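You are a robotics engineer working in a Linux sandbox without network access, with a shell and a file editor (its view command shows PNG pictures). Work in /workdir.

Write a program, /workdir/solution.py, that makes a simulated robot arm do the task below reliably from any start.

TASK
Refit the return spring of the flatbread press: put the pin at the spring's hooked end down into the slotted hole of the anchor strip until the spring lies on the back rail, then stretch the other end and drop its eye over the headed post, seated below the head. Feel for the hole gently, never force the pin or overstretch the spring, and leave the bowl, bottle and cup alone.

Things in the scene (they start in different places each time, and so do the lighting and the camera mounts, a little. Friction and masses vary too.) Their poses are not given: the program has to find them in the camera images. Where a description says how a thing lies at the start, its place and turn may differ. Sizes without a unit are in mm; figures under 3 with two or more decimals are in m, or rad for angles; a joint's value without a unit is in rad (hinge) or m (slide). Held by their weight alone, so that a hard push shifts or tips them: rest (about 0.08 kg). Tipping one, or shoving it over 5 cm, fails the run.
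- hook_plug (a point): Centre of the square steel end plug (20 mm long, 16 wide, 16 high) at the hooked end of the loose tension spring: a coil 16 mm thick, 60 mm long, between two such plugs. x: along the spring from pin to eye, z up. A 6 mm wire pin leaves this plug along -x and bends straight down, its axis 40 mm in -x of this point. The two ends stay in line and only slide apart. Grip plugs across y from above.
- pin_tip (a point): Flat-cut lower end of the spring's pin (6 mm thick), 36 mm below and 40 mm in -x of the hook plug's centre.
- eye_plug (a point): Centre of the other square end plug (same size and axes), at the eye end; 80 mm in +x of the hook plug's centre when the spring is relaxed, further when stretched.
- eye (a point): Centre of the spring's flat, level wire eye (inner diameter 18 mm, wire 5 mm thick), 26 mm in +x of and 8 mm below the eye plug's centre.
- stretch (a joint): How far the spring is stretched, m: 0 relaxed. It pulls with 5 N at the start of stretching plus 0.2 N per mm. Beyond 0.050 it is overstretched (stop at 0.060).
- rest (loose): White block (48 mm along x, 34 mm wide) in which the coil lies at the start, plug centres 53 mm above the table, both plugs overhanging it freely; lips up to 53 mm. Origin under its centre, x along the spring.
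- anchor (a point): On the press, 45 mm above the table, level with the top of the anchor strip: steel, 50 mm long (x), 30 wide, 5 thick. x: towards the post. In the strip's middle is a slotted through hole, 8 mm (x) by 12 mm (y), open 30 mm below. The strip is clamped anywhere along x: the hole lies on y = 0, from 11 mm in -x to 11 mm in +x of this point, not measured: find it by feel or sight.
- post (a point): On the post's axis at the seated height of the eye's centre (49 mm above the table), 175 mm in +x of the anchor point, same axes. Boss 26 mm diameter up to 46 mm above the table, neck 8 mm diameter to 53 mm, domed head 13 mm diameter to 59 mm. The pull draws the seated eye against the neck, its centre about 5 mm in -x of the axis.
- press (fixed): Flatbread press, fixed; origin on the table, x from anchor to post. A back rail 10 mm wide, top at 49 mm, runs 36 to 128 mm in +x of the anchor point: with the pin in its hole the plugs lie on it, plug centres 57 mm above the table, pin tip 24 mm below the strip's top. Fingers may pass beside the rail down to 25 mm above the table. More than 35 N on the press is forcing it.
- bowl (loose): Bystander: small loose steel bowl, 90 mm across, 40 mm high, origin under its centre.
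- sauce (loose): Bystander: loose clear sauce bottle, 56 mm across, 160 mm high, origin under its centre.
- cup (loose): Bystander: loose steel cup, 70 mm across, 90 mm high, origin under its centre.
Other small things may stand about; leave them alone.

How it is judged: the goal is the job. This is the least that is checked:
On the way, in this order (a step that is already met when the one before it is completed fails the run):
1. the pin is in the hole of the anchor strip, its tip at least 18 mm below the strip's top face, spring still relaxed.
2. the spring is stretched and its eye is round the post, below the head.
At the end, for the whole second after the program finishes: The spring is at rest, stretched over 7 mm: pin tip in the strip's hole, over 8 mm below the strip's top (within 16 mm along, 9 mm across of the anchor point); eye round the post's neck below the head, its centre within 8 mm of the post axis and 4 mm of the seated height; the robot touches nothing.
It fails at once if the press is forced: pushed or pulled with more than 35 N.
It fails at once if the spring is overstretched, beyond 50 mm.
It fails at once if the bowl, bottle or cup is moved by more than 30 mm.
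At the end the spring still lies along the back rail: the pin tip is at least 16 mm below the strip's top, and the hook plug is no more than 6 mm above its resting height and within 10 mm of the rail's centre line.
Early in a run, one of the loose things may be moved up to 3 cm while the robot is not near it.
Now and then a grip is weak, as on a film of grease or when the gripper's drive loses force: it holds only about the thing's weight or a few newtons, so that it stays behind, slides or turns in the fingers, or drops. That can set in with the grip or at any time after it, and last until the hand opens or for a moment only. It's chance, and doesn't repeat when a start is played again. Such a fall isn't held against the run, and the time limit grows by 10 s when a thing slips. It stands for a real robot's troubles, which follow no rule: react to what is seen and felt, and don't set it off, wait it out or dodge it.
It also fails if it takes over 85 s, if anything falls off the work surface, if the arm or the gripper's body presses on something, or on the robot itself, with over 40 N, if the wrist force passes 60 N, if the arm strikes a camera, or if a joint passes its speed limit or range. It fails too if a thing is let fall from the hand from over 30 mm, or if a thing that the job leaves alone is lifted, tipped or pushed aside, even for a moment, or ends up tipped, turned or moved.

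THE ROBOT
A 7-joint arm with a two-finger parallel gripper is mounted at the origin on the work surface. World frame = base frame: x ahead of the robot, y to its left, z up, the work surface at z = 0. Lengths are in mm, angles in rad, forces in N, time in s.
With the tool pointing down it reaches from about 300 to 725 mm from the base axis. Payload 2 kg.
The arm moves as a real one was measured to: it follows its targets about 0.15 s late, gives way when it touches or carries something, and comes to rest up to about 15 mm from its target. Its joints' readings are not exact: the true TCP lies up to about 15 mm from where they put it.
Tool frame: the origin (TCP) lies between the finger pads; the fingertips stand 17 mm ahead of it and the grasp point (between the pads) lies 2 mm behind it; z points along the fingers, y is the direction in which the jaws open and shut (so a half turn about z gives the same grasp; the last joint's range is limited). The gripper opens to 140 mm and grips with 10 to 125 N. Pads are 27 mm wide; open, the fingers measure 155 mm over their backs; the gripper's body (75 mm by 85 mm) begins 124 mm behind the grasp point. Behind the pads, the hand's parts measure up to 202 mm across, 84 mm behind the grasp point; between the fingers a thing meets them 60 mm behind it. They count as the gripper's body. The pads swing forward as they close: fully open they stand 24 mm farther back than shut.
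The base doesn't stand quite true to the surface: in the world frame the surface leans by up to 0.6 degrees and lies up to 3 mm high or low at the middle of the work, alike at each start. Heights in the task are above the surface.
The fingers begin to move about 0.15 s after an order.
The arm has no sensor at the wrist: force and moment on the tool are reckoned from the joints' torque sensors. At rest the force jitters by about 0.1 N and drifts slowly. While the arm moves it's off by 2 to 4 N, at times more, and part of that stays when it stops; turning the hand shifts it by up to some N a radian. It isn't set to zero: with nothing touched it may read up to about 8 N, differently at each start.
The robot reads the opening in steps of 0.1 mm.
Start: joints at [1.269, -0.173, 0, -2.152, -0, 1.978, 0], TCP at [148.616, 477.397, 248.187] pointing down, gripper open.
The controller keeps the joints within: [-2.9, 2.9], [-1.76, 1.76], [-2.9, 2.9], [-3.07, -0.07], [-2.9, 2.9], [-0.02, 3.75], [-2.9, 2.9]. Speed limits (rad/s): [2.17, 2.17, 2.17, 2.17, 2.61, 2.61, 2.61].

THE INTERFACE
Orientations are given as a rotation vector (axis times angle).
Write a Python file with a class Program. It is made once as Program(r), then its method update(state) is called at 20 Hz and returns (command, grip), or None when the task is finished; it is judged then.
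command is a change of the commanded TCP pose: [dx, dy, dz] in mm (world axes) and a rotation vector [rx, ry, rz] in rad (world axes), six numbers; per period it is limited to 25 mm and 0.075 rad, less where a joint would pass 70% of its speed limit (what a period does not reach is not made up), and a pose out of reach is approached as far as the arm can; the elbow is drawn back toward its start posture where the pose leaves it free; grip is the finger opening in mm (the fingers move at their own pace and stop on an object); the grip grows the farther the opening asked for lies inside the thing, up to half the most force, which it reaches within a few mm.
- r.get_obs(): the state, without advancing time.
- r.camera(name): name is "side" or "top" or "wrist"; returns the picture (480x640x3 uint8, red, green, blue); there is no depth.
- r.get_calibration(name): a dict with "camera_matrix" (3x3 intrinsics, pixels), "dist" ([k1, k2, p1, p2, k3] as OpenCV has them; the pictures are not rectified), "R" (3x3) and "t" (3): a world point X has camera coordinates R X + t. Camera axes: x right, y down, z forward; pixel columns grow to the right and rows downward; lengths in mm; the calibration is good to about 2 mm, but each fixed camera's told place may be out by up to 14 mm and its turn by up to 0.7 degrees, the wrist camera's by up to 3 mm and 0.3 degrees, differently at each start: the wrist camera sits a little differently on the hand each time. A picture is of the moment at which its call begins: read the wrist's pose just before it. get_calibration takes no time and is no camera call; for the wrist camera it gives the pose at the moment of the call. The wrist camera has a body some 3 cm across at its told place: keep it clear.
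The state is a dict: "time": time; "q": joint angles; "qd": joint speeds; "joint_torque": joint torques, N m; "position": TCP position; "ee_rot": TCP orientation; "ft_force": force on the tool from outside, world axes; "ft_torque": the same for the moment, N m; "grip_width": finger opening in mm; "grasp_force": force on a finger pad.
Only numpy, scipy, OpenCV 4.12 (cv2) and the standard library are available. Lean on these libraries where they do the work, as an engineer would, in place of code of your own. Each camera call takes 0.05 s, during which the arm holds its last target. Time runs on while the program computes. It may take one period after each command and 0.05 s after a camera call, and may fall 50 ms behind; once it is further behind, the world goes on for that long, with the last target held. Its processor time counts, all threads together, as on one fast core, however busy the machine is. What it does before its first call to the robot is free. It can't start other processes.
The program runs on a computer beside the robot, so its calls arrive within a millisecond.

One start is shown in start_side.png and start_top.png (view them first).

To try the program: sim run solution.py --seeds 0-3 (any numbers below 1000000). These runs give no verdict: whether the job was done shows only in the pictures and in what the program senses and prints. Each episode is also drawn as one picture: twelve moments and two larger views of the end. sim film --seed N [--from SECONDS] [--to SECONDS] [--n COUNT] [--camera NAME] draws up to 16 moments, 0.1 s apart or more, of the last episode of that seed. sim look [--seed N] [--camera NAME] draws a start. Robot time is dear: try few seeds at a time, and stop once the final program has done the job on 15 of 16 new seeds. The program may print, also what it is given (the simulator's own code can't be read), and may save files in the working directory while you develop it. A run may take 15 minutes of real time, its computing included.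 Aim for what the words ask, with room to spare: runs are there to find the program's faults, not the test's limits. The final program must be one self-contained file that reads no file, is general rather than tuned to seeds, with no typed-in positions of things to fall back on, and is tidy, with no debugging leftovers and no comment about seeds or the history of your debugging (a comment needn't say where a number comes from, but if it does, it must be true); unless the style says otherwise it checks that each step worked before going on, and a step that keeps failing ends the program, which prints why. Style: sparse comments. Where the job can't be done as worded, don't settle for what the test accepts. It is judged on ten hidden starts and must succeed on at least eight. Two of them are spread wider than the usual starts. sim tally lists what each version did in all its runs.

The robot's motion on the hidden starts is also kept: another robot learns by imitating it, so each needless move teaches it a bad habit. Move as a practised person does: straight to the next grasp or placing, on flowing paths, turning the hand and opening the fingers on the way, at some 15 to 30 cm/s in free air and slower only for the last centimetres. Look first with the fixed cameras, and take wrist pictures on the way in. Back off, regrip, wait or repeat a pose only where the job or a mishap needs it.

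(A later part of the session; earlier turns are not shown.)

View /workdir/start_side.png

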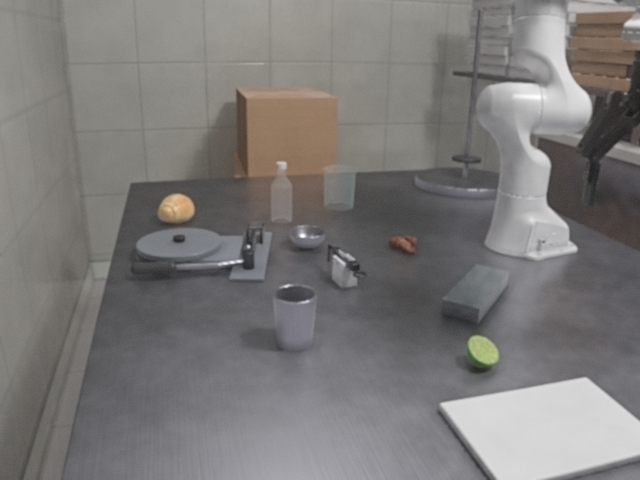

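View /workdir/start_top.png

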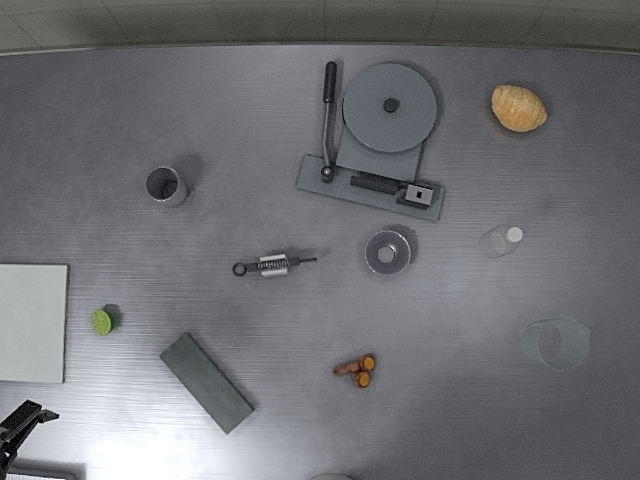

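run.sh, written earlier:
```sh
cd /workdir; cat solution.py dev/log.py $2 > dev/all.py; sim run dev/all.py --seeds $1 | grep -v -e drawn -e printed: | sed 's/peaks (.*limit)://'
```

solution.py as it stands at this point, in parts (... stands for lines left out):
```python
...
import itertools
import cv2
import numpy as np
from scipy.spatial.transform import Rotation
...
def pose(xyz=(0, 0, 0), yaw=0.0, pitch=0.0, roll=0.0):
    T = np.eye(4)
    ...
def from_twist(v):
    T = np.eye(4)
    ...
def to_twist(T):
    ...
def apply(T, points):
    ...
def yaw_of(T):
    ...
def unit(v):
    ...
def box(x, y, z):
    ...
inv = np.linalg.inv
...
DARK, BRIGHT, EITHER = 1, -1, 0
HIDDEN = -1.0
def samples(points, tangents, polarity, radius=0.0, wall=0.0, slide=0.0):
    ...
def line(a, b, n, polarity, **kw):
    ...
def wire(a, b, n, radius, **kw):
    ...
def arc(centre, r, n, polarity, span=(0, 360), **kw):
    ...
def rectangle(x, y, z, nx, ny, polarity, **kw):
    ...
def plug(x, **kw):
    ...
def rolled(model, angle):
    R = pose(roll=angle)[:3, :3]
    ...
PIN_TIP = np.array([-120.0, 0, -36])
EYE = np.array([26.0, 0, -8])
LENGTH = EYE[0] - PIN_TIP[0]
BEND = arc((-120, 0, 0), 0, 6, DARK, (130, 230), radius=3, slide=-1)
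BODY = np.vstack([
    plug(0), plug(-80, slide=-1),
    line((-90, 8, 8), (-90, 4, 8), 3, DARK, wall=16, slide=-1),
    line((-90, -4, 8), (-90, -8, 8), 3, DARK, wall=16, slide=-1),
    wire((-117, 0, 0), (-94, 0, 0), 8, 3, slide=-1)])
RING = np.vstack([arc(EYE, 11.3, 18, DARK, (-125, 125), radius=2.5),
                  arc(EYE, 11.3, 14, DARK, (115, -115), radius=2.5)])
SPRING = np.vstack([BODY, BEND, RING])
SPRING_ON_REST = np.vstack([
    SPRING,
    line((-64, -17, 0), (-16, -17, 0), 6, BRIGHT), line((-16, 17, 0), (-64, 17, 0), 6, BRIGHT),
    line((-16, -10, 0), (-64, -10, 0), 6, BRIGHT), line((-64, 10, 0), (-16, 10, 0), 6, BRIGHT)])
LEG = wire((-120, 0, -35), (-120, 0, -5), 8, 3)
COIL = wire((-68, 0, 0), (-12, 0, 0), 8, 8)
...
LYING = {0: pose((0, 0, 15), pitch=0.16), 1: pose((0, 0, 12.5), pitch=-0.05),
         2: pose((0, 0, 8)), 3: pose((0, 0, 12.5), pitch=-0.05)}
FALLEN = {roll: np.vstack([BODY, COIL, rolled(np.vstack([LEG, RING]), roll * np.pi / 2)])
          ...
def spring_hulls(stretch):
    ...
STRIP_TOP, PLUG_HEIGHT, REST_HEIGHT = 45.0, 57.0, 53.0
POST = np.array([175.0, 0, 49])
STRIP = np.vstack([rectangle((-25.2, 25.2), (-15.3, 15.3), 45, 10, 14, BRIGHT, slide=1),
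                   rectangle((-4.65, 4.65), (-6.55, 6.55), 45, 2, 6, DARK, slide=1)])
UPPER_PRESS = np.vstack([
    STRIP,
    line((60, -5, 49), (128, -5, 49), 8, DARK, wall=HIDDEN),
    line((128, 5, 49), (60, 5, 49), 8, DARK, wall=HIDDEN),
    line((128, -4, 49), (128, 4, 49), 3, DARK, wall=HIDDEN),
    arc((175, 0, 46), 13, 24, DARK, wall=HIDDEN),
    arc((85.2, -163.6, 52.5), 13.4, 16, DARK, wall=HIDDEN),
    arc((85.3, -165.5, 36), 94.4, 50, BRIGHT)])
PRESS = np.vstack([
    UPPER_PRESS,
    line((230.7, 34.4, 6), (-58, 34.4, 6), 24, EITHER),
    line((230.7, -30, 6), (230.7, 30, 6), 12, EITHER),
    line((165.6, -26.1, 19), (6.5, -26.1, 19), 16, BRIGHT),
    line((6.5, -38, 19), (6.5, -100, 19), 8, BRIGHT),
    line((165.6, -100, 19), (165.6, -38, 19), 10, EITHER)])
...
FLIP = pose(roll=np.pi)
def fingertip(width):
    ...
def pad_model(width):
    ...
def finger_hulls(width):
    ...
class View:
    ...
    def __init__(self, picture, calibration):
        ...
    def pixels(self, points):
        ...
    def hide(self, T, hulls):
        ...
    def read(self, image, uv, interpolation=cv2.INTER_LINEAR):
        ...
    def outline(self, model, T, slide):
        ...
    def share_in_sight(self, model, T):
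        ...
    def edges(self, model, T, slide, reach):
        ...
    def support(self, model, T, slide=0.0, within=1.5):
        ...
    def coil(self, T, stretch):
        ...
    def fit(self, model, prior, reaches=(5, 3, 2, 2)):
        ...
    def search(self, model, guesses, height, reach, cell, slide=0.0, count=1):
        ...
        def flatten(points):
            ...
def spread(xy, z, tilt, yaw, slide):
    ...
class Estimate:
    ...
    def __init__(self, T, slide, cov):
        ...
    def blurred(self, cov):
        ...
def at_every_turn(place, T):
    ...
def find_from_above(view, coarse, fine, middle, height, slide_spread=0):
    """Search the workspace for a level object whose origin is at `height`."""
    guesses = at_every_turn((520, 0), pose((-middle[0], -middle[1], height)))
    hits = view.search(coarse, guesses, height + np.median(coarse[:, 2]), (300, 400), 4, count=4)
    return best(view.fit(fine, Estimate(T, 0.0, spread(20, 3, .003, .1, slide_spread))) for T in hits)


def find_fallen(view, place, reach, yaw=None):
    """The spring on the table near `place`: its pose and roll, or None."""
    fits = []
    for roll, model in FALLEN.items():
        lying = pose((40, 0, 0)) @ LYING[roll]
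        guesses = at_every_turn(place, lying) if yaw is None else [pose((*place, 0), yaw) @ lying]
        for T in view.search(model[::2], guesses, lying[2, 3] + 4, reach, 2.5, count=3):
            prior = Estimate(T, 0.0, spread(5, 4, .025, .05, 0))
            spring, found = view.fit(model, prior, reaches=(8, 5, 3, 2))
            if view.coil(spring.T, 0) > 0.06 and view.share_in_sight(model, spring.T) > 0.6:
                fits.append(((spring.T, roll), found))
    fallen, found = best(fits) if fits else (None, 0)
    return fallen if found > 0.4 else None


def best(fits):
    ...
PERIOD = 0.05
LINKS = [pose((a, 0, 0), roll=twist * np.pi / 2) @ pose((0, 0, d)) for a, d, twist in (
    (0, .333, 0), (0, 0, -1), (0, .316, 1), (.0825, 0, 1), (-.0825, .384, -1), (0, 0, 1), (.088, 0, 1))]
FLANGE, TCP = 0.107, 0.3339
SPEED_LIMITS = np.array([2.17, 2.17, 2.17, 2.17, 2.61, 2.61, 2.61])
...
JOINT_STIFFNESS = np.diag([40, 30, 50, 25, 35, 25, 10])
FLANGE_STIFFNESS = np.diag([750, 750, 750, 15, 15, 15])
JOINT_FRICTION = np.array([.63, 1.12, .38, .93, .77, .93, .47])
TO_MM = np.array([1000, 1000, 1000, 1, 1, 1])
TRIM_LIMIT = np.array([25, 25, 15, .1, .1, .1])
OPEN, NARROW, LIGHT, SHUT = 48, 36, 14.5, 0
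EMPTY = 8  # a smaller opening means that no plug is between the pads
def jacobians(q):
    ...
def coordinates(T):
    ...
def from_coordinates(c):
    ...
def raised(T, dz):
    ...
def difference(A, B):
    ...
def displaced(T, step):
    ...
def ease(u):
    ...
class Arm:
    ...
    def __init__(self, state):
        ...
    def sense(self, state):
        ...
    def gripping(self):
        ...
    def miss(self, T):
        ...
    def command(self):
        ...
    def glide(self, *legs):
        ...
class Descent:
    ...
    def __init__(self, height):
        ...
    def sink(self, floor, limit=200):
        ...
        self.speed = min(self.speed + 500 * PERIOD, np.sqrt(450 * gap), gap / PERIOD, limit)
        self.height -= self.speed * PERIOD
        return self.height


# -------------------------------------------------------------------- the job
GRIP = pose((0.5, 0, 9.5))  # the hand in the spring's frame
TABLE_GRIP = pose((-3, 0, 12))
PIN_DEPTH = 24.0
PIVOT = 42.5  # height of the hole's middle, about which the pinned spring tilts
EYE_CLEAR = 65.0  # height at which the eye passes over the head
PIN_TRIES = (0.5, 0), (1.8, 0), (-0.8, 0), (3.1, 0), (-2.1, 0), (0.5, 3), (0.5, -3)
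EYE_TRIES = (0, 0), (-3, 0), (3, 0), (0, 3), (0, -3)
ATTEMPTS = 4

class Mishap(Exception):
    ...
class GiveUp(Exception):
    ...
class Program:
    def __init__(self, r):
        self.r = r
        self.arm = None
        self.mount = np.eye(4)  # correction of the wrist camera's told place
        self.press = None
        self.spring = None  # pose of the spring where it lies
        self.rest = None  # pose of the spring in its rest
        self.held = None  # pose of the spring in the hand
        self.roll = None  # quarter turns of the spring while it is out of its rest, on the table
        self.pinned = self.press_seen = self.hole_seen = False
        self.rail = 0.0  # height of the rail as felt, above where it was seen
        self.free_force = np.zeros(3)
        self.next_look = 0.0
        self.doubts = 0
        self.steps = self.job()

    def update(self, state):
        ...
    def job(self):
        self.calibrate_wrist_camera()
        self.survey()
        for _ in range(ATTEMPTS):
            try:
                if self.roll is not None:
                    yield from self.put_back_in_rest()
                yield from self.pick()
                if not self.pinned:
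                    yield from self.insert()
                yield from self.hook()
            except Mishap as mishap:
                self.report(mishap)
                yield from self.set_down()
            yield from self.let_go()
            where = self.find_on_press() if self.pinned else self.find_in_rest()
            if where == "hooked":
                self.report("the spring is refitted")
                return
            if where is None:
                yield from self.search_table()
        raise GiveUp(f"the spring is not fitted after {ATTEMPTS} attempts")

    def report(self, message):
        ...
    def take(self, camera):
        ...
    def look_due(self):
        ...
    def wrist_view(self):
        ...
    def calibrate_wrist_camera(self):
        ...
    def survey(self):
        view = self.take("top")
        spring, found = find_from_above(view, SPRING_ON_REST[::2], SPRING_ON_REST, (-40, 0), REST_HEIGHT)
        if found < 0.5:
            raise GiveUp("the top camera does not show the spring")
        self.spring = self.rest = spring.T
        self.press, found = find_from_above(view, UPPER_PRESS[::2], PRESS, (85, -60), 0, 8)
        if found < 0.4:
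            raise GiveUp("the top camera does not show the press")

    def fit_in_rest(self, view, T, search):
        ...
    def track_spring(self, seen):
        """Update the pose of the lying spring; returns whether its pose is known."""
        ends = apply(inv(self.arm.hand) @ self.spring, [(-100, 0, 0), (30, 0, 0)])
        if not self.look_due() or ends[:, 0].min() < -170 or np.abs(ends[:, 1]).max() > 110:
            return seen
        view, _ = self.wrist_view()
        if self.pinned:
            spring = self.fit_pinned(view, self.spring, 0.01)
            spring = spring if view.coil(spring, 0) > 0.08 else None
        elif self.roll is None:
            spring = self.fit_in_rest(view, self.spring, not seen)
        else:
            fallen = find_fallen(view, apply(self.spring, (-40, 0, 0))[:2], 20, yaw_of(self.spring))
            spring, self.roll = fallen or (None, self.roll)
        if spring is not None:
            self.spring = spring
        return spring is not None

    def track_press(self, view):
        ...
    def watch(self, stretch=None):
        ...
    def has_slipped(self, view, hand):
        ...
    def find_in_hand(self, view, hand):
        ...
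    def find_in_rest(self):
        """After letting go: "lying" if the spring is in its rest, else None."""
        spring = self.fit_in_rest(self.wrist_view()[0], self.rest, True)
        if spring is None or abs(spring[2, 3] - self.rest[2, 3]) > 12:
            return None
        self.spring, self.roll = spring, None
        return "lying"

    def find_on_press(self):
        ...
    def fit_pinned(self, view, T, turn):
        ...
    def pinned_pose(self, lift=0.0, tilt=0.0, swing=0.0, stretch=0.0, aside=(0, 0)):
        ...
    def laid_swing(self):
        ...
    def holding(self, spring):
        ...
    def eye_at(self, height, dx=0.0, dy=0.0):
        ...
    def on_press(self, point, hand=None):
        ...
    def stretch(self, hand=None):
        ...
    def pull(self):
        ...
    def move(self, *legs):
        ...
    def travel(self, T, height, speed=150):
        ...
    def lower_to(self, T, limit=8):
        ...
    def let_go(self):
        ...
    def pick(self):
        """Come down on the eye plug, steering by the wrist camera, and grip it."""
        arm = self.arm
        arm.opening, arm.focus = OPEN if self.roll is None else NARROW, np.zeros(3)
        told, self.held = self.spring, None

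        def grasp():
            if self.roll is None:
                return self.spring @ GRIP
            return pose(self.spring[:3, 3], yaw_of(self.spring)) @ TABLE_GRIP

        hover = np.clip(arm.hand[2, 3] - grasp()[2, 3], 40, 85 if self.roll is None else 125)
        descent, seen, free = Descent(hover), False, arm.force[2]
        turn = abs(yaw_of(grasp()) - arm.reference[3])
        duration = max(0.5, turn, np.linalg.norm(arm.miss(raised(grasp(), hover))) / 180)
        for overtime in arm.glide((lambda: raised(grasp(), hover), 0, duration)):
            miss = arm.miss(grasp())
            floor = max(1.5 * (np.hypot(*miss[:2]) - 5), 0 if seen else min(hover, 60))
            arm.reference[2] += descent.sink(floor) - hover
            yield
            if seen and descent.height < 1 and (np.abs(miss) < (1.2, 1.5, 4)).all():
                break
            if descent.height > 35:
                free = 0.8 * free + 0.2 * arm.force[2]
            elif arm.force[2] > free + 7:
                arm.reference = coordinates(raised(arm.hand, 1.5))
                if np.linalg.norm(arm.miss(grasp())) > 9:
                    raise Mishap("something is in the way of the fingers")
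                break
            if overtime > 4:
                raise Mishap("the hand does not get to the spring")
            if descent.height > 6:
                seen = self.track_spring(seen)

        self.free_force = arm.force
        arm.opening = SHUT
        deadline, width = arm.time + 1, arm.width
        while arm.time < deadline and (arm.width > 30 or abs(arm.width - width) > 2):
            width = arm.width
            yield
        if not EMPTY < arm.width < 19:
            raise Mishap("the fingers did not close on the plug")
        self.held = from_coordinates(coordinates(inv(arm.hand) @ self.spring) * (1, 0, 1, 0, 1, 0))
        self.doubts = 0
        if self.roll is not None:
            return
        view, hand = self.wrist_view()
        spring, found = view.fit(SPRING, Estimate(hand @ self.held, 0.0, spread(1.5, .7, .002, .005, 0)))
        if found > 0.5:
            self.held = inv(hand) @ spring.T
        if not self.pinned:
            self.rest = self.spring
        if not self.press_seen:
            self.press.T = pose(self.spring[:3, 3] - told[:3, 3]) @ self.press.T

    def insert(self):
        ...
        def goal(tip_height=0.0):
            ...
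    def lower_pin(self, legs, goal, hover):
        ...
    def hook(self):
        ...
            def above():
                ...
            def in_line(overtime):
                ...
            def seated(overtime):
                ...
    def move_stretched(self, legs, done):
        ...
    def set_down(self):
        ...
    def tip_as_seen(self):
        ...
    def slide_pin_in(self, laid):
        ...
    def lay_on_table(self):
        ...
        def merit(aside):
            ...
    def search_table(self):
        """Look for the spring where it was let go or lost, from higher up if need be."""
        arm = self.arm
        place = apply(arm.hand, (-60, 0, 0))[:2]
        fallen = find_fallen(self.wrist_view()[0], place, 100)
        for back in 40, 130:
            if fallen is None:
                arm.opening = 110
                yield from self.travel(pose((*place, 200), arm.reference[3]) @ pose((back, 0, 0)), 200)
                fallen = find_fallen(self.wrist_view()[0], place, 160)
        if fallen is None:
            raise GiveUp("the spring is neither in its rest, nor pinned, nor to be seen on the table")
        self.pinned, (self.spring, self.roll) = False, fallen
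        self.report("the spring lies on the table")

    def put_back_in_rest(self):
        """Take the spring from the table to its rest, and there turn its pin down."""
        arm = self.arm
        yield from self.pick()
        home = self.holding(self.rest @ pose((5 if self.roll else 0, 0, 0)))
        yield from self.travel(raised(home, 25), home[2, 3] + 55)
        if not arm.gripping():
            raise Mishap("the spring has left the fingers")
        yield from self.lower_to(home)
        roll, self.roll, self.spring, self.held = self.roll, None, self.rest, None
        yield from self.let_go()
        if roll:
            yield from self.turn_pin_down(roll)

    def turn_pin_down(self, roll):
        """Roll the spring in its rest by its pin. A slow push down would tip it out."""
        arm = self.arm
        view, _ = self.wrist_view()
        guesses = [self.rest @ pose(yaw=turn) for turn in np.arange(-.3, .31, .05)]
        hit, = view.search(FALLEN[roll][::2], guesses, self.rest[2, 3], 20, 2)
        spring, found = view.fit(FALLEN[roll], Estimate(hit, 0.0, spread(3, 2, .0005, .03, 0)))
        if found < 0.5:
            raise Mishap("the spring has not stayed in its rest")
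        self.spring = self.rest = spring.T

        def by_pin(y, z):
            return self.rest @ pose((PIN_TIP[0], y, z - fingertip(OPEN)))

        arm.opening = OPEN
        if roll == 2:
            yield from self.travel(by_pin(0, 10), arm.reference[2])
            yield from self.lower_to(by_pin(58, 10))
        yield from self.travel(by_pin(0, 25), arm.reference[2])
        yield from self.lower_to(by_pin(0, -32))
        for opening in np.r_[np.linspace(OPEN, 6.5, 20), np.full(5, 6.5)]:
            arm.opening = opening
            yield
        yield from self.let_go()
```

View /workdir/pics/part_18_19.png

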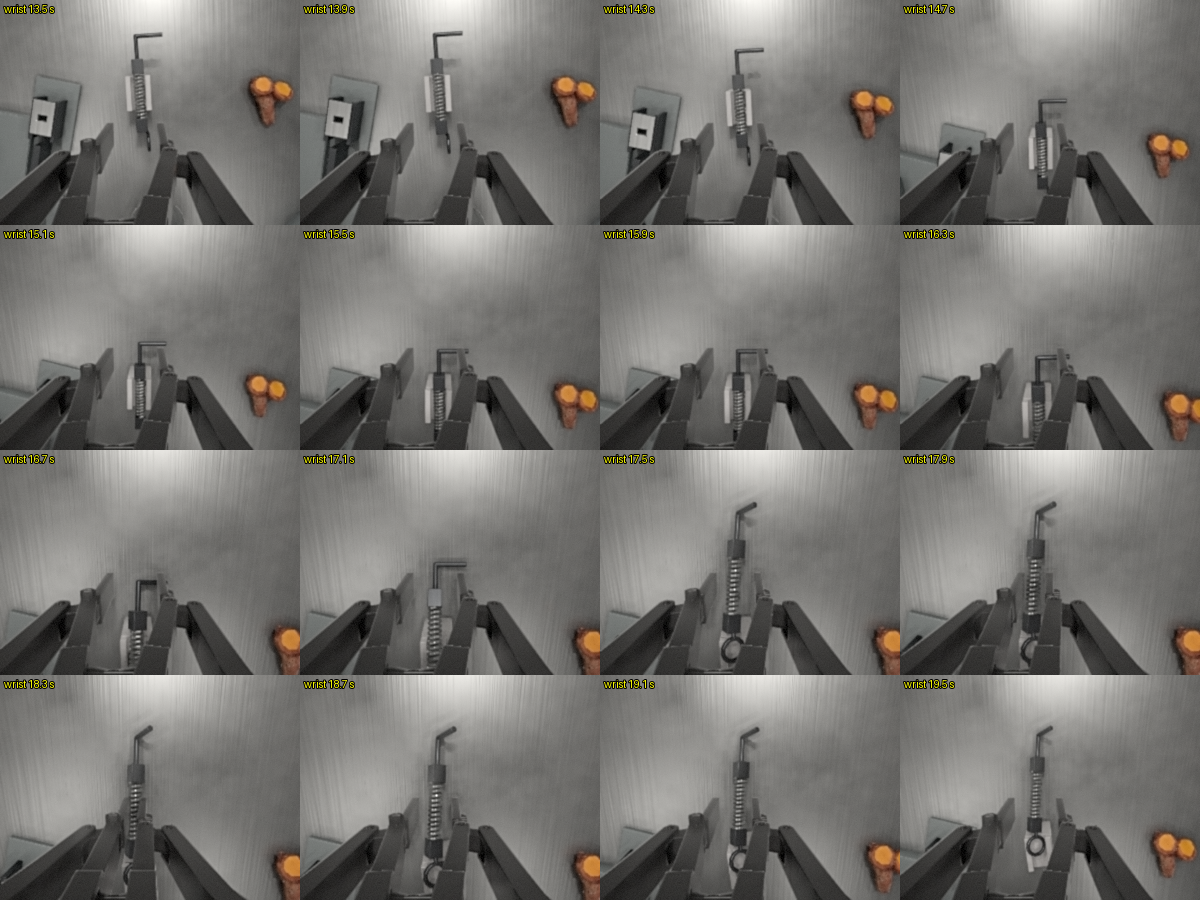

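```bash
cd /workdir && python3 - <<'E'
s=open('solution.py').read()
def rep(a,b):
    global s
    assert s.count(a)==1,a
    s=s.replace(a,b)
rep('''        home = self.holding(self.rest @ pose((5 if self.roll else 0, 0, 0)))
''','''        home = self.holding(self.rest @ pose((2, 0, 0), roll={0: 0, 1: -0.65, 3: 0.65}[self.roll]))
''')
rep('''        hit, = view.search(FALLEN[roll][::2], guesses, self.rest[2, 3], 20, 2)
        spring, found = view.fit(FALLEN[roll], ''','''        model = rolled(FALLEN[roll], {1: -0.65, 3: 0.65}[roll])
        hit, = view.search(model[::2], guesses, self.rest[2, 3], 20, 2)
        spring, found = view.fit(model, ''')
rep("if found < 0.5:\n            raise Mishap(\"the spring has not stayed","if found < 0.3:\n            raise Mishap(\"the spring has not stayed")
rep("by_pin(0, -32)","by_pin(0, -36)")
open('solution.py','w').write(s)
E
sh dev/run.sh 19 dev/fF.py; sim tally | tail -2; sim film --seed 19 --from 11 --to 21.5 --n 16 --camera wrist;  python3 dev/show.py 20520 n 8 24 | grep -e turn_pin -e fit_in_rest
```

```text
seed 19: ran (19.34 s, 0.64 s of it while the program computed)
   {'wrist_N': 42.71, 'joint_speed': 0.69}
    6.2 s: the spring has left the fingers
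    7.3 s: the spring lies on the table
    13.2 s: the spring has not stayed in its rest
    14.1 s: the spring lies on the table
    15.4 s: something is in the way of the fingers
    16.2 s: the spring lies on the table
    17.1 s: something is in the way of the fingers
    17.9 s: the spring lies on the table
    Stopped: the spring is not fitted after 4 attempts
    log 20520 h -2.0 rail 0.0 held None entry None gmin 62.594842091202736
1 run
version 24, dev/all.py: 1 runs, on seeds 19; peak wrist force 43 N, highest fall 45 mm, largest shift of a thing to be left alone 39 mm
The program as it stands hasn't run.
picture: /workdir/pics/part_19_19.png
26 13.20 turn_pin_down [496.83 -20.26  56.89  82.74  -0.00  -0.00] -0.0 0.19
27 13.95 fit_in_rest [491.23 -37.32  57.18  85.21  -0.00  -0.00] 0.0 0.19
27 13.95 fit_in_rest [469.02 -76.93  45.02  82.92  -0.00  -0.00] -0.0 0.38
35 16.07 fit_in_rest [490.56 -36.15  56.84  86.70  -0.00  -0.00] -0.0 0.27
35 16.07 fit_in_rest [484.56 -93.70  52.79  84.56  -0.00  -0.00] 0.0 0.26
41 17.79 fit_in_rest [489.96 -37.65  56.81  86.03  -0.00  -0.00] 0.0 0.31
41 17.79 fit_in_rest [491.23 -86.35  55.52  83.26  -0.00  -0.00] 0.0 0.25
```

```bash
cd /workdir && sim film --seed 19 --from 10.2 --to 13.2 --n 16 --camera wrist; python3 dev/show.py 20520 l 10.5 13.2 | cut -c1-170 | awk 'NR%3==0'
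```

View /workdir/pics/part_20_19.png

```text
picture: /workdir/pics/part_20_19.png
10.60 put_back_in_ e [-3.4 11.5  8.6 -5.1 -1.1  1.3] b [-1.3  1.7  6.2 -1.0 -0.0 -0.1] F [-0.6 -0.1  0.4] My-0.05 w12.0 g64 tip[-95.6  63.9   7.4] eye[-128.2   80.3   34.
10.75 put_back_in_ e [-3.1 14.0  9.1 -6.6 -1.4  1.8] b [-1.5  1.8  7.5 -1.6 -0.1  0.1] F [-0.7  0.1 -0.3] My-0.08 w12.0 g64 tip[-111.8   71.9   12.1] eye[-144.9   95.8   
10.90 put_back_in_ e [-2.8 11.2 10.0 -5.9 -1.2  1.8] b [-1.6  1.5  8.9 -2.2 -0.2  0.2] F [-3.0  0.9  0.3] My0.03 w12.0 g64 tip[-123.7   79.9   15.2] eye[-158.1  112.0   3
11.05 put_back_in_ e [-5.1  7.6  4.4 -3.9 -0.4  1.7] b [-2.2  1.4 10.0 -2.7 -0.3  0.4] F [-2.6  0.5  0.6] My-0.15 w12.0 g64 tip[-127.2   87.5   20.7] eye[-163.1  126.0   
11.20 put_back_in_ e [-2.9  6.2 -1.8 -2.5 -0.5  1.1] b [-3.1  2.4 10.0 -3.0 -0.3  0.6] F [-3.7 -0.0  2.4] My0.08 w12.0 g64 tip[-131.3   90.9   20.7] eye[-167.6  132.4   4
11.35 put_back_in_ e [-3.6  3.0 -3.9 -2.4 -0.5  1.2] b [-3.6  3.2  9.3 -3.2 -0.4  0.7] F [-1.7 -0.1  1.0] My-0.13 w12.0 g64 tip[-131.1   94.9    7.6] eye[-167.4  136.3   
11.50 put_back_in_ e [-3.4  1.4 -0.7 -2.3 -0.2  0.7] b [-4.7  3.7  8.8 -3.6 -0.4  0.8] F [-2.4  0.6  1.1] My-0.04 w12.0 g64 tip[-130.9   93.2   -4.1] eye[-167.6  136.0   
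11.65 put_back_in_ e [-2.2  1.9  1.8 -2.0  0.3  0.8] b [-5.7  4.3  9.4 -4.1 -0.4  1.0] F [-2.3  0.6  0.4] My-0.01 w12.0 g64 tip[-131.3   90.7   -7.6] eye[-168.4  134.0   
11.80 put_back_in_ e [-3.5  3.4  1.0 -1.5  0.5  0.8] b [-7.0  5.7 10.1 -4.4 -0.3  1.2] F [-2.5 -1.1  0.7] My-0.12 w12.0 g64 tip[-129.4   89.5   -7.1] eye[-166.8  133.4   
11.95 put_back_in_ e [-2.4  1.8 -1.4 -1.2  0.1  0.6] b [-8.1  6.5  9.9 -4.6 -0.2  1.3] F [-2.2  0.4  2.0] My-0.03 w12.0 g64 tip[-131.2   91.7  -10.0] eye[-168.4  135.8   
12.10 put_back_in_ e [ 0.7 -0.2 -2.7 -1.0 -0.4  0.2] b [-8.2  6.6  9.3 -4.8 -0.2  1.3] F [-1.8  0.0  1.1] My-0.07 w12.0 g64 tip[-135.1   93.5  -16.7] eye[-172.0  137.6   
12.25 put_back_in_ e [ 1.0  4.4 -3.4 -0.1 -0.5 -0.0] b [-7.8  7.0  8.6 -4.9 -0.3  1.3] F [-1.4 -2.3  8.2] My0.01 w12.0 g69 tip[-134.5   89.1  -19.5] eye[-171.5  134.1   -
12.40 put_back_in_ e [ 1.5  8.8 -3.1  0.9 -0.4 -0.1] b [-7.4  9.5  7.9 -4.7 -0.4  1.3] F [-1.7 -4.0 11.2] My0.26 w12.0 g73 
12.55 put_back_in_ e [ 0.0  8.7  0.2  1.4  0.4 -0.3] b [-7.1 11.5  8.0 -4.6 -0.3  1.3] F [-1.2 -6.5  8.5] My-0.07 w34.3 g4 
12.70 put_back_in_ e [-0.2 11.7 -0.0  1.5  0.4 -0.2] b [-7.1 15.3  7.6 -4.2 -0.2  1.2] F [-2.5 -5.8  9.0] My0.14 w48.0 g4 
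12.85 put_back_in_ e [-0.3  2.7  3.7  0.2  0.1 -0.1] b [-7.3 16.8  7.5 -4.1 -0.2  1.2] F [-0.9 -2.1  3.4] My-0.12 w48.0 g1 
13.00 put_back_in_ e [  0.2 -12.7  11.4  -1.3  -0.2  -0.0] b [-7.2 16.1  8.0 -4.2 -0.2  1.2] F [-2.4  0.6  1.9] My-0.02 w48.0 g0 
13.15 put_back_in_ e [  1.1 -15.5  13.6  -1.3  -0.3  -0.0] b [-6.9 14.7  8.5 -4.4 -0.2  1.2] F [-1.8  0.5  0.7] My-0.09 w48.0 g0
```

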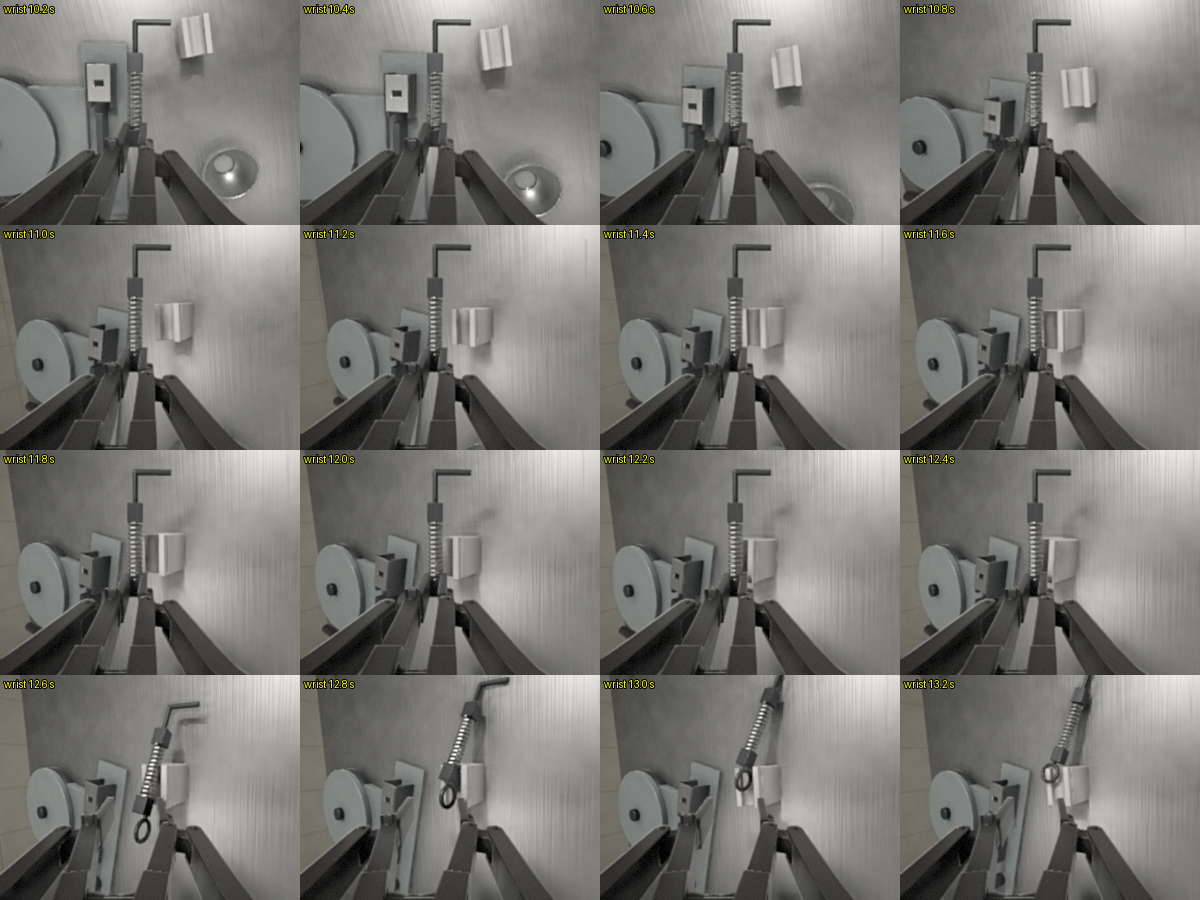

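```bash
cd /workdir && python3 - <<'E'
s=open('solution.py').read()
def rep(a,b):
    global s
    assert s.count(a)==1,a
    s=s.replace(a,b)
def cut(a,b,new):
    global s
    i=s.index(a); j=s.index(b,i) if b else len(s)
    s=s[:i]+new+s[j:]
cut('    def put_back_in_rest(self):',None,'''    def put_back_in_rest(self):
        arm = self.arm
        yield from self.pick()
        home = self.holding(self.rest)
        yield from self.travel(raised(home, 25), home[2, 3] + 55)
        if not arm.gripping():
            raise Mishap("the spring has left the fingers")
        yield from self.lower_to(home)
        yield from self.let_go()
        self.on_table, self.spring = False, self.rest
''')
rep('''        self.pinned, (self.spring, self.roll) = False, fallen
        self.report("the spring lies on the table")
''','''        self.spring, roll = fallen
        if roll:
            raise GiveUp("the spring has fallen on its side or back, and the hand cannot stand it up")
        self.pinned, self.on_table = False, True
''')
rep('''        self.roll = None  # quarter turns of the spring while it is out of its rest, on the table
        self.pinned = self.press_seen''','''        self.on_table = self.pinned = self.press_seen''')
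rep('''        elif self.roll is None:
            spring = self.fit_in_rest(view, self.spring, not seen)
        else:
            fallen = find_fallen(view, apply(self.spring, (-40, 0, 0))[:2], 20, yaw_of(self.spring))
            spring, self.roll = fallen or (None, self.roll)
''','''        elif self.on_table:
            spring, found = view.fit(FALLEN[0], Estimate(self.spring, 0.0, spread(3, 2, .01, .02, 0)))
            spring = spring.T if found > 0.4 else None
        else:
            spring = self.fit_in_rest(view, self.spring, not seen)
''')
rep('def find_fallen(view, place, reach, yaw=None):','def find_fallen(view, place, reach):')
rep('''        guesses = at_every_turn(place, lying) if yaw is None else [pose((*place, 0), yaw) @ lying]
        for T in view.search(model[::2], guesses, lying[2, 3] + 4, reach, 2.5, count=3):''','''        for T in view.search(model[::2], at_every_turn(place, lying), lying[2, 3] + 4, reach, 2.5, count=3):''')
rep("self.spring, self.roll = spring, None","self.spring, self.on_table = spring, False")
rep('''            if self.roll is None:
                return self.spring @ GRIP
            return pose(self.spring[:3, 3], yaw_of(self.spring)) @ TABLE_GRIP
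''','''            if self.on_table:
                return pose(self.spring[:3, 3], yaw_of(self.spring)) @ GRIP
            return self.spring @ GRIP
''')
rep('TABLE_GRIP = pose((-3, 0, 12))\n','')
rep("85 if self.roll is None else 125","125 if self.on_table else 85")
rep("OPEN if self.roll is None else NARROW","NARROW if self.on_table else OPEN")
s=s.replace("self.roll is not None","self.on_table")
rep('''            if descent.height > 35:
                free = 0.8 * free + 0.2 * arm.force[2]
            elif arm.force[2] > free + 7:''','''            free += 0.05 * (arm.force[2] - free)
            if descent.height < 75 and arm.force[2] > free + 7:''')
open('solution.py','w').write(s)
E
grep -n "self.roll" solution.py; sed -n '/^# ---.* the job/,$p' solution.py
```

```text
# -------------------------------------------------------------------- the job
GRIP = pose((0.5, 0, 9.5))  # the hand in the spring's frame
PIN_DEPTH = 24.0
PIVOT = 42.5  # height of the hole's middle, about which the pinned spring tilts
EYE_CLEAR = 65.0  # height at which the eye passes over the head
PIN_TRIES = (0.5, 0), (1.8, 0), (-0.8, 0), (3.1, 0), (-2.1, 0), (0.5, 3), (0.5, -3)
EYE_TRIES = (0, 0), (-3, 0), (3, 0), (0, 3), (0, -3)
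ATTEMPTS = 4


class Mishap(Exception):
    """A step did not work; it is worth setting the spring down and gripping afresh."""


class GiveUp(Exception):
    """The job cannot go on."""


class Program:
    def __init__(self, r):
        self.r = r
        self.arm = None
        self.mount = np.eye(4)  # correction of the wrist camera's told place
        self.press = None
        self.spring = None  # pose of the spring where it lies
        self.rest = None  # pose of the spring in its rest
        self.held = None  # pose of the spring in the hand
        self.on_table = self.pinned = self.press_seen = self.hole_seen = False
        self.rail = 0.0  # height of the rail as felt, above where it was seen
        self.free_force = np.zeros(3)
        self.next_look = 0.0
        self.doubts = 0
        self.steps = self.job()

    def update(self, state):
        self.arm = self.arm or Arm(state)
        self.arm.sense(state)
        try:
            next(self.steps)
        except StopIteration:
            return None
        except GiveUp as reason:
            print("Stopped:", reason)
            return None
        return self.arm.command()

    def job(self):
        self.calibrate_wrist_camera()
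        self.survey()
        for _ in range(ATTEMPTS):
            try:
                if self.on_table:
                    yield from self.put_back_in_rest()
                yield from self.pick()
                if not self.pinned:
                    yield from self.insert()
                yield from self.hook()
            except Mishap as mishap:
                self.report(mishap)
                yield from self.set_down()
            yield from self.let_go()
            where = self.find_on_press() if self.pinned else self.find_in_rest()
            if where == "hooked":
                self.report("the spring is refitted")
                return
            if where is None:
                yield from self.search_table()
        raise GiveUp(f"the spring is not fitted after {ATTEMPTS} attempts")

    def report(self, message):
        print(f"{self.arm.time:.1f} s: {message}")

    # ---- looking

    def take(self, camera):
        calibration = self.r.get_calibration(camera)
        view = View(self.r.camera(camera), calibration)
        self.arm.sense(self.r.get_obs())
        self.next_look = self.arm.time + 0.14
        return view

    def look_due(self):
        return self.arm.time >= self.next_look

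    def wrist_view(self):
        self.arm.sense(self.r.get_obs())
        hand, width = self.arm.hand, self.arm.width
        view = self.take("wrist")
        view.from_world = view.from_world @ hand @ self.mount @ inv(hand)
        view.hide(hand, finger_hulls(max(width, 15)))
        return view, hand

    def calibrate_wrist_camera(self):
        hand = self.arm.hand
        prior = Estimate(hand, 0.0, spread(1.5, 1.5, .002, .003, 0))
        pads, found = self.take("wrist").fit(pad_model(self.arm.width), prior, reaches=(10, 6, 3, 2))
        if found > 0.4:
            self.mount = inv(hand) @ pads.T

    def survey(self):
        view = self.take("top")
        spring, found = find_from_above(view, SPRING_ON_REST[::2], SPRING_ON_REST, (-40, 0), REST_HEIGHT)
        if found < 0.5:
            raise GiveUp("the top camera does not show the spring")
        self.spring = self.rest = spring.T
        self.press, found = find_from_above(view, UPPER_PRESS[::2], PRESS, (85, -60), 0, 8)
        if found < 0.4:
            raise GiveUp("the top camera does not show the press")

    def fit_in_rest(self, view, T, search):
        """Fit the spring in its rest near pose T; returns its pose, or None."""
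        spring, found = view.fit(SPRING, Estimate(T, 0.0, spread(3, 2, .0005, .02, 0)))
        if search or found < 0.7:
            guesses = [raised(T, z) @ pose(yaw=turn) for z in (-10, 0, 10) for turn in (-.06, 0, .06)]
            hit, = view.search(SPRING_ON_REST[::2], guesses, T[2, 3], 64, 2)
            spring, found = view.fit(SPRING, Estimate(hit, 0.0, spread(10, 8, .0005, .06, 0)))
        if found > 0.6 and view.share_in_sight(SPRING, spring.T) > 0.6:
            return spring.T
        return None

    def track_spring(self, seen):
        """Update the pose of the lying spring; returns whether its pose is known."""
        ends = apply(inv(self.arm.hand) @ self.spring, [(-100, 0, 0), (30, 0, 0)])
        if not self.look_due() or ends[:, 0].min() < -170 or np.abs(ends[:, 1]).max() > 110:
            return seen
        view, _ = self.wrist_view()
        if self.pinned:
            spring = self.fit_pinned(view, self.spring, 0.01)
            spring = spring if view.coil(spring, 0) > 0.08 else None
        elif self.on_table:
            spring, found = view.fit(FALLEN[0], Estimate(self.spring, 0.0, spread(3, 2, .01, .02, 0)))
            spring = spring.T if found > 0.4 else None
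        else:
            spring = self.fit_in_rest(view, self.spring, not seen)
        if spring is not None:
            self.spring = spring
        return spring is not None

    def track_press(self, view):
        if view.share_in_sight(PRESS, self.press.T) < 0.2:
            return
        press, found = view.fit(PRESS, self.press.blurred(spread(1, .3, .0003, .002, 0)))
        strip = view.support(STRIP, press.T, press.slide)
        doubtful = found < 0.5 or (strip < 0.4 and view.share_in_sight(STRIP, press.T) > 0.5)
        if not self.pinned and (doubtful or not self.press_seen):
            guesses = [raised(self.press.T, z) for z in (-5, 0, 5)]
            T, = view.search(PRESS[::2], guesses, 40, 46, 2, self.press.slide)
            press, found = view.fit(PRESS, Estimate(T, self.press.slide, spread(10, 4, .006, .03, 1)))
            strip = view.support(STRIP, press.T, press.slide)
            if found < 0.6 or np.sqrt(press.cov[0, 0] + press.cov[1, 1]) > 1.2:
                found = 0
        self.hole_seen = found > 0.5 and strip > 0.5
        if found > 0.5:
            self.press, self.press_seen = press, True

    def watch(self, stretch=None):
        """Check the grip and follow the press; a stretched spring is checked by feel alone."""
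        if not self.arm.gripping():
            raise Mishap("the spring has left the fingers")
        if self.arm.squeeze < 12:
            raise Mishap("the grip has lost its force")
        if not self.look_due():
            return
        view, hand = self.wrist_view()
        if stretch is None:
            self.doubts = self.doubts + 1 if self.has_slipped(view, hand) else 0
            if self.doubts > 1:
                raise Mishap("the spring has moved in the fingers")
        if self.doubts:
            self.next_look = 0.0
            return
        view.hide(hand @ self.held, spring_hulls(stretch or 0))
        self.track_press(view)

    def has_slipped(self, view, hand):
        T = hand @ self.held
        if view.support(BEND, T, within=2) > 0.5:
            return False
        as_held = view.support(SPRING, T, within=1)
        spring, found = self.find_in_hand(view, hand)
        slip = to_twist(inv(T) @ spring.T)
        moved = abs(slip[4]) > 0.04 or np.linalg.norm(slip[:3]) > 1.5
        return as_held < 0.25 or (moved and found > as_held + 0.08)

    def find_in_hand(self, view, hand):
        loose = np.diag(np.square([2, .5, 2, .002, .08, .01, 1e-5]))
        turned = [hand @ self.held @ pose(pitch=-a) for a in (-.1, 0, .1, .2, .3, .42, .55, .7, .85, 1)]
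        return best(view.fit(SPRING, Estimate(T, 0.0, loose), reaches=(7, 3, 2)) for T in turned)

    def find_in_rest(self):
        """After letting go: "lying" if the spring is in its rest, else None."""
        spring = self.fit_in_rest(self.wrist_view()[0], self.rest, True)
        if spring is None or abs(spring[2, 3] - self.rest[2, 3]) > 12:
            return None
        self.spring, self.on_table = spring, False
        return "lying"

    def find_on_press(self):
        """After letting go: "hooked", "lying" if only the pin is in, else None."""
        view, _ = self.wrist_view()
        self.track_press(view)
        stretch = POST[0] - 5 - LENGTH - self.press.slide
        hooked = view.coil(self.pinned_pose(self.rail, stretch=stretch), stretch - 1)
        swings = np.arange(-.3, .3, .015)
        relaxed = np.array([view.coil(self.pinned_pose(self.rail, 0, swing), 0) for swing in swings])
        if max(hooked, relaxed.max()) < 0.1:
            return None
        if hooked > relaxed.max():
            return "hooked"
        swing = np.average(swings, weights=(relaxed - 0.6 * relaxed.max()).clip(0))
        self.spring = self.fit_pinned(view, self.pinned_pose(self.rail, 0, swing), 0.04)
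        return "lying"

    def fit_pinned(self, view, T, turn):
        """Fit the relaxed spring near T, free mainly to turn about its pin."""
        about_pin = np.eye(7)
        about_pin[1, 5], about_pin[2, 4] = -PIN_TIP[0], PIN_TIP[0]
        cov = about_pin @ spread(1, .5, turn / 2, turn, 0) @ about_pin.T
        return view.fit(SPRING, Estimate(T, 0.0, cov))[0].T

    # ---- geometry

    def pinned_pose(self, lift=0.0, tilt=0.0, swing=0.0, stretch=0.0, aside=(0, 0)):
        """The spring with its pin in line with the hole, turned about the hole's middle."""
        hole = (self.press.slide + aside[0], aside[1], PIVOT + lift)
        plug_centre = (stretch - PIN_TIP[0], 0, PLUG_HEIGHT - PIVOT)
        return self.press.T @ pose(hole, swing, -tilt) @ pose(plug_centre)

    def laid_swing(self):
        """With the strip far forward, the relaxed eye has to lie beside the post's head."""
        gap = POST[0] - LENGTH - self.press.slide
        return np.sqrt(max(22 ** 2 - gap ** 2, 0)) / LENGTH

    def holding(self, spring):
        return spring @ inv(self.held)

    def eye_at(self, height, dx=0.0, dy=0.0):
        """Hand pose that stretches the pinned spring to bring its eye to the post."""
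        run, rise = POST[0] + dx - self.press.slide, height - PIVOT
        above = PLUG_HEIGHT + EYE[2] - PIVOT
        length = np.sqrt(run ** 2 + rise ** 2 - above ** 2)
        tilt = np.arctan2(rise, run) - np.arctan2(above, length)
        return self.holding(self.pinned_pose(self.rail, tilt, dy / run, length - LENGTH))

    def on_press(self, point, hand=None):
        """A point of the held spring in the press's frame."""
        hand = self.arm.hand if hand is None else hand
        return apply(inv(self.press.T) @ hand @ self.held, point)

    def stretch(self, hand=None):
        in_hole = (PIN_TIP[0], 0, PIVOT - PLUG_HEIGHT)
        return self.on_press(in_hole, hand)[0] - self.press.slide - 1

    def pull(self):
        return (self.free_force - self.arm.force) @ self.press.T[:3, 0]

    # ---- moving

    def move(self, *legs):
        for overtime in self.arm.glide(*legs):
            yield
            if overtime >= 0:
                return

    def travel(self, T, height, speed=150):
        """Up to `height`, over to T and down or up to it, in one flowing move."""
        here = from_coordinates(self.arm.reference)
        up, over = (raised(X, max(height - X[2, 3], 0)) for X in (here, T))
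        rise, cross, sink = (0.4 + np.linalg.norm(difference(A, B) * (1, 1, 1, 0, 0, speed)) / speed
                             for A, B in ((up, here), (over, up), (T, over)))
        yield from self.move((lambda: up, 0, rise), (lambda: over, 0.7 * rise, cross),
                             (lambda: T, 0.7 * rise + 0.8 * cross, sink))

    def lower_to(self, T, limit=8):
        """Slowly over and down to T, stopping early at a firm support or if the grip is lost."""
        arm, free = self.arm, self.arm.force
        over = raised(T, arm.reference[2] - T[2, 3])
        cross, sink = 0.4 + np.linalg.norm(arm.miss(over)) / 60, 0.4 + abs(arm.miss(T)[2]) / 50
        for overtime in arm.glide((lambda: over, 0, cross), (lambda: T, 0.4 * cross - 0.16, sink)):
            if arm.opening <= LIGHT and not arm.gripping():
                return
            yield
            if np.linalg.norm(arm.force - free) > limit:
                arm.reference = coordinates(arm.hand)
                return
            if overtime > 0.2:
                return

    def let_go(self):
        arm = self.arm
        arm.opening = OPEN if arm.hand[2, 3] > STRIP_TOP else NARROW
        arm.load = np.zeros(3)
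        deadline = arm.time + 1
        while arm.width < 20:
            if arm.time > deadline:
                raise GiveUp("the fingers do not open")
            yield
        above = raised(arm.hand, 50)
        yield from self.move((lambda: above, 0, 0.7))

    # ---- the steps

    def pick(self):
        """Come down on the eye plug, steering by the wrist camera, and grip it."""
        arm = self.arm
        arm.opening, arm.focus = NARROW if self.on_table else OPEN, np.zeros(3)
        told, self.held = self.spring, None

        def grasp():
            if self.on_table:
                return pose(self.spring[:3, 3], yaw_of(self.spring)) @ GRIP
            return self.spring @ GRIP

        hover = np.clip(arm.hand[2, 3] - grasp()[2, 3], 40, 125 if self.on_table else 85)
        descent, seen, free = Descent(hover), False, arm.force[2]
        turn = abs(yaw_of(grasp()) - arm.reference[3])
        duration = max(0.5, turn, np.linalg.norm(arm.miss(raised(grasp(), hover))) / 180)
        for overtime in arm.glide((lambda: raised(grasp(), hover), 0, duration)):
            miss = arm.miss(grasp())
            floor = max(1.5 * (np.hypot(*miss[:2]) - 5), 0 if seen else min(hover, 60))
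            arm.reference[2] += descent.sink(floor) - hover
            yield
            if seen and descent.height < 1 and (np.abs(miss) < (1.2, 1.5, 4)).all():
                break
            free += 0.05 * (arm.force[2] - free)
            if descent.height < 75 and arm.force[2] > free + 7:
                arm.reference = coordinates(raised(arm.hand, 1.5))
                if np.linalg.norm(arm.miss(grasp())) > 9:
                    raise Mishap("something is in the way of the fingers")
                break
            if overtime > 4:
                raise Mishap("the hand does not get to the spring")
            if descent.height > 6:
                seen = self.track_spring(seen)

        self.free_force = arm.force
        arm.opening = SHUT
        deadline, width = arm.time + 1, arm.width
        while arm.time < deadline and (arm.width > 30 or abs(arm.width - width) > 2):
            width = arm.width
            yield
        if not EMPTY < arm.width < 19:
            raise Mishap("the fingers did not close on the plug")
        self.held = from_coordinates(coordinates(inv(arm.hand) @ self.spring) * (1, 0, 1, 0, 1, 0))
        self.doubts = 0
        if self.on_table:
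            return
        view, hand = self.wrist_view()
        spring, found = view.fit(SPRING, Estimate(hand @ self.held, 0.0, spread(1.5, .7, .002, .005, 0)))
        if found > 0.5:
            self.held = inv(hand) @ spring.T
        if not self.pinned:
            self.rest = self.spring
        if not self.press_seen:
            self.press.T = pose(self.spring[:3, 3] - told[:3, 3]) @ self.press.T

    def insert(self):
        """Carry the spring over, feel the pin into the hole and lower until the rail bears."""
        arm = self.arm
        arm.focus = apply(self.held, PIN_TIP)
        aside = np.array(PIN_TRIES[0], float)

        def goal(tip_height=0.0):
            return self.holding(self.pinned_pose(PIN_DEPTH + tip_height, 0, self.laid_swing(), 0, aside))

        hover, lifted = 28, raised(arm.hand, 56)
        duration = max(0.9, np.linalg.norm(arm.miss(goal(hover))) / 140)
        legs = [(lambda: lifted, 0, 0.75), (lambda: goal(hover), 0.45, duration)]
        for next_try in *PIN_TRIES[1:], None:
            tip = yield from self.lower_pin(legs, goal, hover)
            if tip < 7 - PIN_DEPTH:
                self.rail = tip + PIN_DEPTH
                return
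            if self.pinned:
                raise Mishap("the pin stopped short in the hole")
            if next_try is None:
                raise Mishap("the pin does not find the hole")
            self.report("the pin met the strip; feeling beside")
            hover = max(tip + 3, 4)
            lifted, aside[:] = goal(hover), next_try
            legs = [(lambda: lifted, 0, 0.25), (lambda: goal(hover), 0.2, 0.25)]

    def lower_pin(self, legs, goal, hover):
        """Sink as the pin comes into line; returns the tip's height over the strip at first touch."""
        arm = self.arm
        descent, forces, steady, in_line = Descent(hover), [], 0, False
        for overtime in arm.glide(*legs):
            miss = arm.miss(goal())
            off = max(abs(miss[0]), abs(miss[1]) / 3) if self.hole_seen else 8
            steady = steady + 1 if off < 0.6 + 0.2 * max(overtime - 1, 0) else 0
            in_line = in_line or (descent.height < 8 and steady > 2)
            tip = self.on_press(PIN_TIP)[2] - STRIP_TOP
            if in_line:
                descent.sink(-PIN_DEPTH - 7, 40 if tip < -2 and descent.height > -17 else 15)
            elif overtime > -0.5:
                descent.sink(max(6, 2.5 * off))
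            arm.reference[2] += descent.height - hover
            yield
            if not in_line:
                forces.append(arm.force)
            else:
                self.free_force = np.median(forces[-8:], axis=0)
                self.pinned = tip < -6
                if arm.force[2] > self.free_force[2] + 3.5:
                    return self.on_press(PIN_TIP)[2] - STRIP_TOP
                if tip < -PIN_DEPTH - 5:
                    raise Mishap("the spring did not come to rest on the rail")
            if overtime > 9:
                raise Mishap("the pin does not come into line with the hole")
            self.watch()

    def hook(self):
        """Raise the eye end, stretch, lower the eye over the head and let the post take the pull."""
        arm = self.arm
        arm.focus = apply(self.held, EYE)
        swing = yaw_of(inv(self.press.T) @ arm.hand @ self.held)
        tilted = (lambda: self.holding(self.pinned_pose(self.rail, 0.11, swing)), 0, 0.55)
        lead_in, begin, duration = [tilted], 0.4, 0.9
        for dx, dy in EYE_TRIES:
            def above():
                return self.eye_at(EYE_CLEAR, dx, dy)

            def in_line(overtime):
                return overtime > 2 or overtime > -0.15 and np.hypot(*arm.miss(above())[:2]) < 1.2

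            def seated(overtime):
                low = self.on_press(EYE)[2] - self.rail < POST[2] - 1.2
                return low or overtime > 0.15 or arm.force[2] > self.free_force[2] + 5

            yield from self.move_stretched([*lead_in, (above, begin, duration)], in_line)
            yield from self.move_stretched([(lambda: self.eye_at(POST[2] - 3, dx, dy), 0, 0.9)], seated)
            height = self.on_press(EYE)[2] - self.rail
            if height < POST[2] + 2.5:
                break
            self.report("the eye met the head; feeling beside")
            lead_in, begin, duration = [], 0, 0.5
        else:
            back = [(lambda: self.eye_at(EYE_CLEAR), 0, 0.5), (tilted[0], 0.5, 0.9)]
            yield from self.move_stretched(back, lambda overtime: overtime > 0.2)
            raise Mishap("the eye does not go over the post")

        load = arm.load
        for overtime in arm.glide((lambda: self.eye_at(height, -5), 0, 0.45)):
            arm.load = load * ease(-overtime / 0.35)
            yield
            if overtime > 0.15:
                break
        if self.on_press(EYE)[0] < POST[0] - 10:
            raise Mishap("the post does not take the pull")

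    def move_stretched(self, legs, done):
        arm, slack = self.arm, 0
        for overtime in arm.glide(*legs):
            planned = self.stretch(from_coordinates(arm.reference))
            arm.load = -self.press.T[:3, 0] * (5 * ease(planned / 6) + 0.2 * max(planned, 0))
            yield
            stretch = self.stretch()
            slack = slack + 1 if stretch > 8 and self.pull() < 2.5 else 0
            if slack > 2:
                raise Mishap("the spring does not pull")
            if stretch > 46:
                raise Mishap("the hand has gone too far")
            if done(overtime):
                return
            self.watch(max(stretch, 0))

    # ---- after a mishap

    def set_down(self):
        """Give a spring that is still in the fingers a support, so that it can be let go."""
        arm = self.arm
        arm.load = np.zeros(3)
        if self.held is None or self.on_table:
            return
        home = self.holding(self.rest)
        laid = self.holding(self.pinned_pose(self.rail, 0, self.laid_swing()))
        if self.pinned:
            if self.stretch() < 5:
                yield from self.lower_to(laid)
        elif np.linalg.norm(arm.miss(home)[:2]) < 15:
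            arm.opening = LIGHT
            yield from self.lower_to(home, 10)
        else:
            if np.linalg.norm(arm.miss(laid)[:2]) < 20:
                yield from self.slide_pin_in(laid)
            if arm.gripping() and not self.pinned:
                yield from self.lay_on_table()

    def tip_as_seen(self):
        spring, _ = self.find_in_hand(*self.wrist_view())
        return apply(spring.T, PIN_TIP)

    def slide_pin_in(self, laid):
        """A pin that has drooped onto the strip slides into the hole as the hand comes down."""
        arm = self.arm
        above = raised(laid, arm.reference[2] - laid[2, 3])
        seated = apply(laid @ self.held, PIN_TIP)[2]
        yield from self.move((lambda: above, 0, 0.5))
        if arm.gripping() and self.tip_as_seen()[2] > seated - 8:
            arm.opening = LIGHT
            yield from self.lower_to(laid)
            self.pinned = self.tip_as_seen()[2] < seated + PIN_DEPTH / 2
        self.pinned = self.pinned or not arm.gripping()

    def lay_on_table(self):
        """Swing a drooping spring down about its pin, clear of the press and of the rest."""
        arm = self.arm
        arm.focus = np.zeros(3)
        halt = from_coordinates(arm.reference)
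        yield from self.move((lambda: halt, 0, 0.3))
        tip = pose((*self.tip_as_seen()[:2], 0), arm.reference[3])

        def merit(aside):
            axis = apply(tip, box(np.arange(0, 161, 20), [aside], [0]))
            from_press = apply(inv(self.press.T), axis)[:, 1].min() - 52
            from_rest = np.abs(apply(inv(self.rest), axis)[:, :2] + (40, 0)) - (42, 45)
            return min(from_press, from_rest.max(1).min(), 0) - 0.1 * abs(aside)

        aside = max(range(-80, 81, 4), key=merit)
        arm.opening = LIGHT
        yield from self.lower_to(self.holding(tip @ pose((124, aside, LYING[0][2, 3] + 1))), 10)

    def search_table(self):
        """Look for the spring where it was let go or lost, from higher up if need be."""
        arm = self.arm
        place = apply(arm.hand, (-60, 0, 0))[:2]
        fallen = find_fallen(self.wrist_view()[0], place, 100)
        for back in 40, 130:
            if fallen is None:
                arm.opening = 110
                yield from self.travel(pose((*place, 200), arm.reference[3]) @ pose((back, 0, 0)), 200)
                fallen = find_fallen(self.wrist_view()[0], place, 160)
        if fallen is None:
            raise GiveUp("the spring is neither in its rest, nor pinned, nor to be seen on the table")
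        self.spring, roll = fallen
        if roll:
            raise GiveUp("the spring has fallen on its side or back, and the hand cannot stand it up")
        self.pinned, self.on_table = False, True

    def put_back_in_rest(self):
        arm = self.arm
        yield from self.pick()
        home = self.holding(self.rest)
        yield from self.travel(raised(home, 25), home[2, 3] + 55)
        if not arm.gripping():
            raise Mishap("the spring has left the fingers")
        yield from self.lower_to(home)
        yield from self.let_go()
        self.on_table, self.spring = False, self.rest
```

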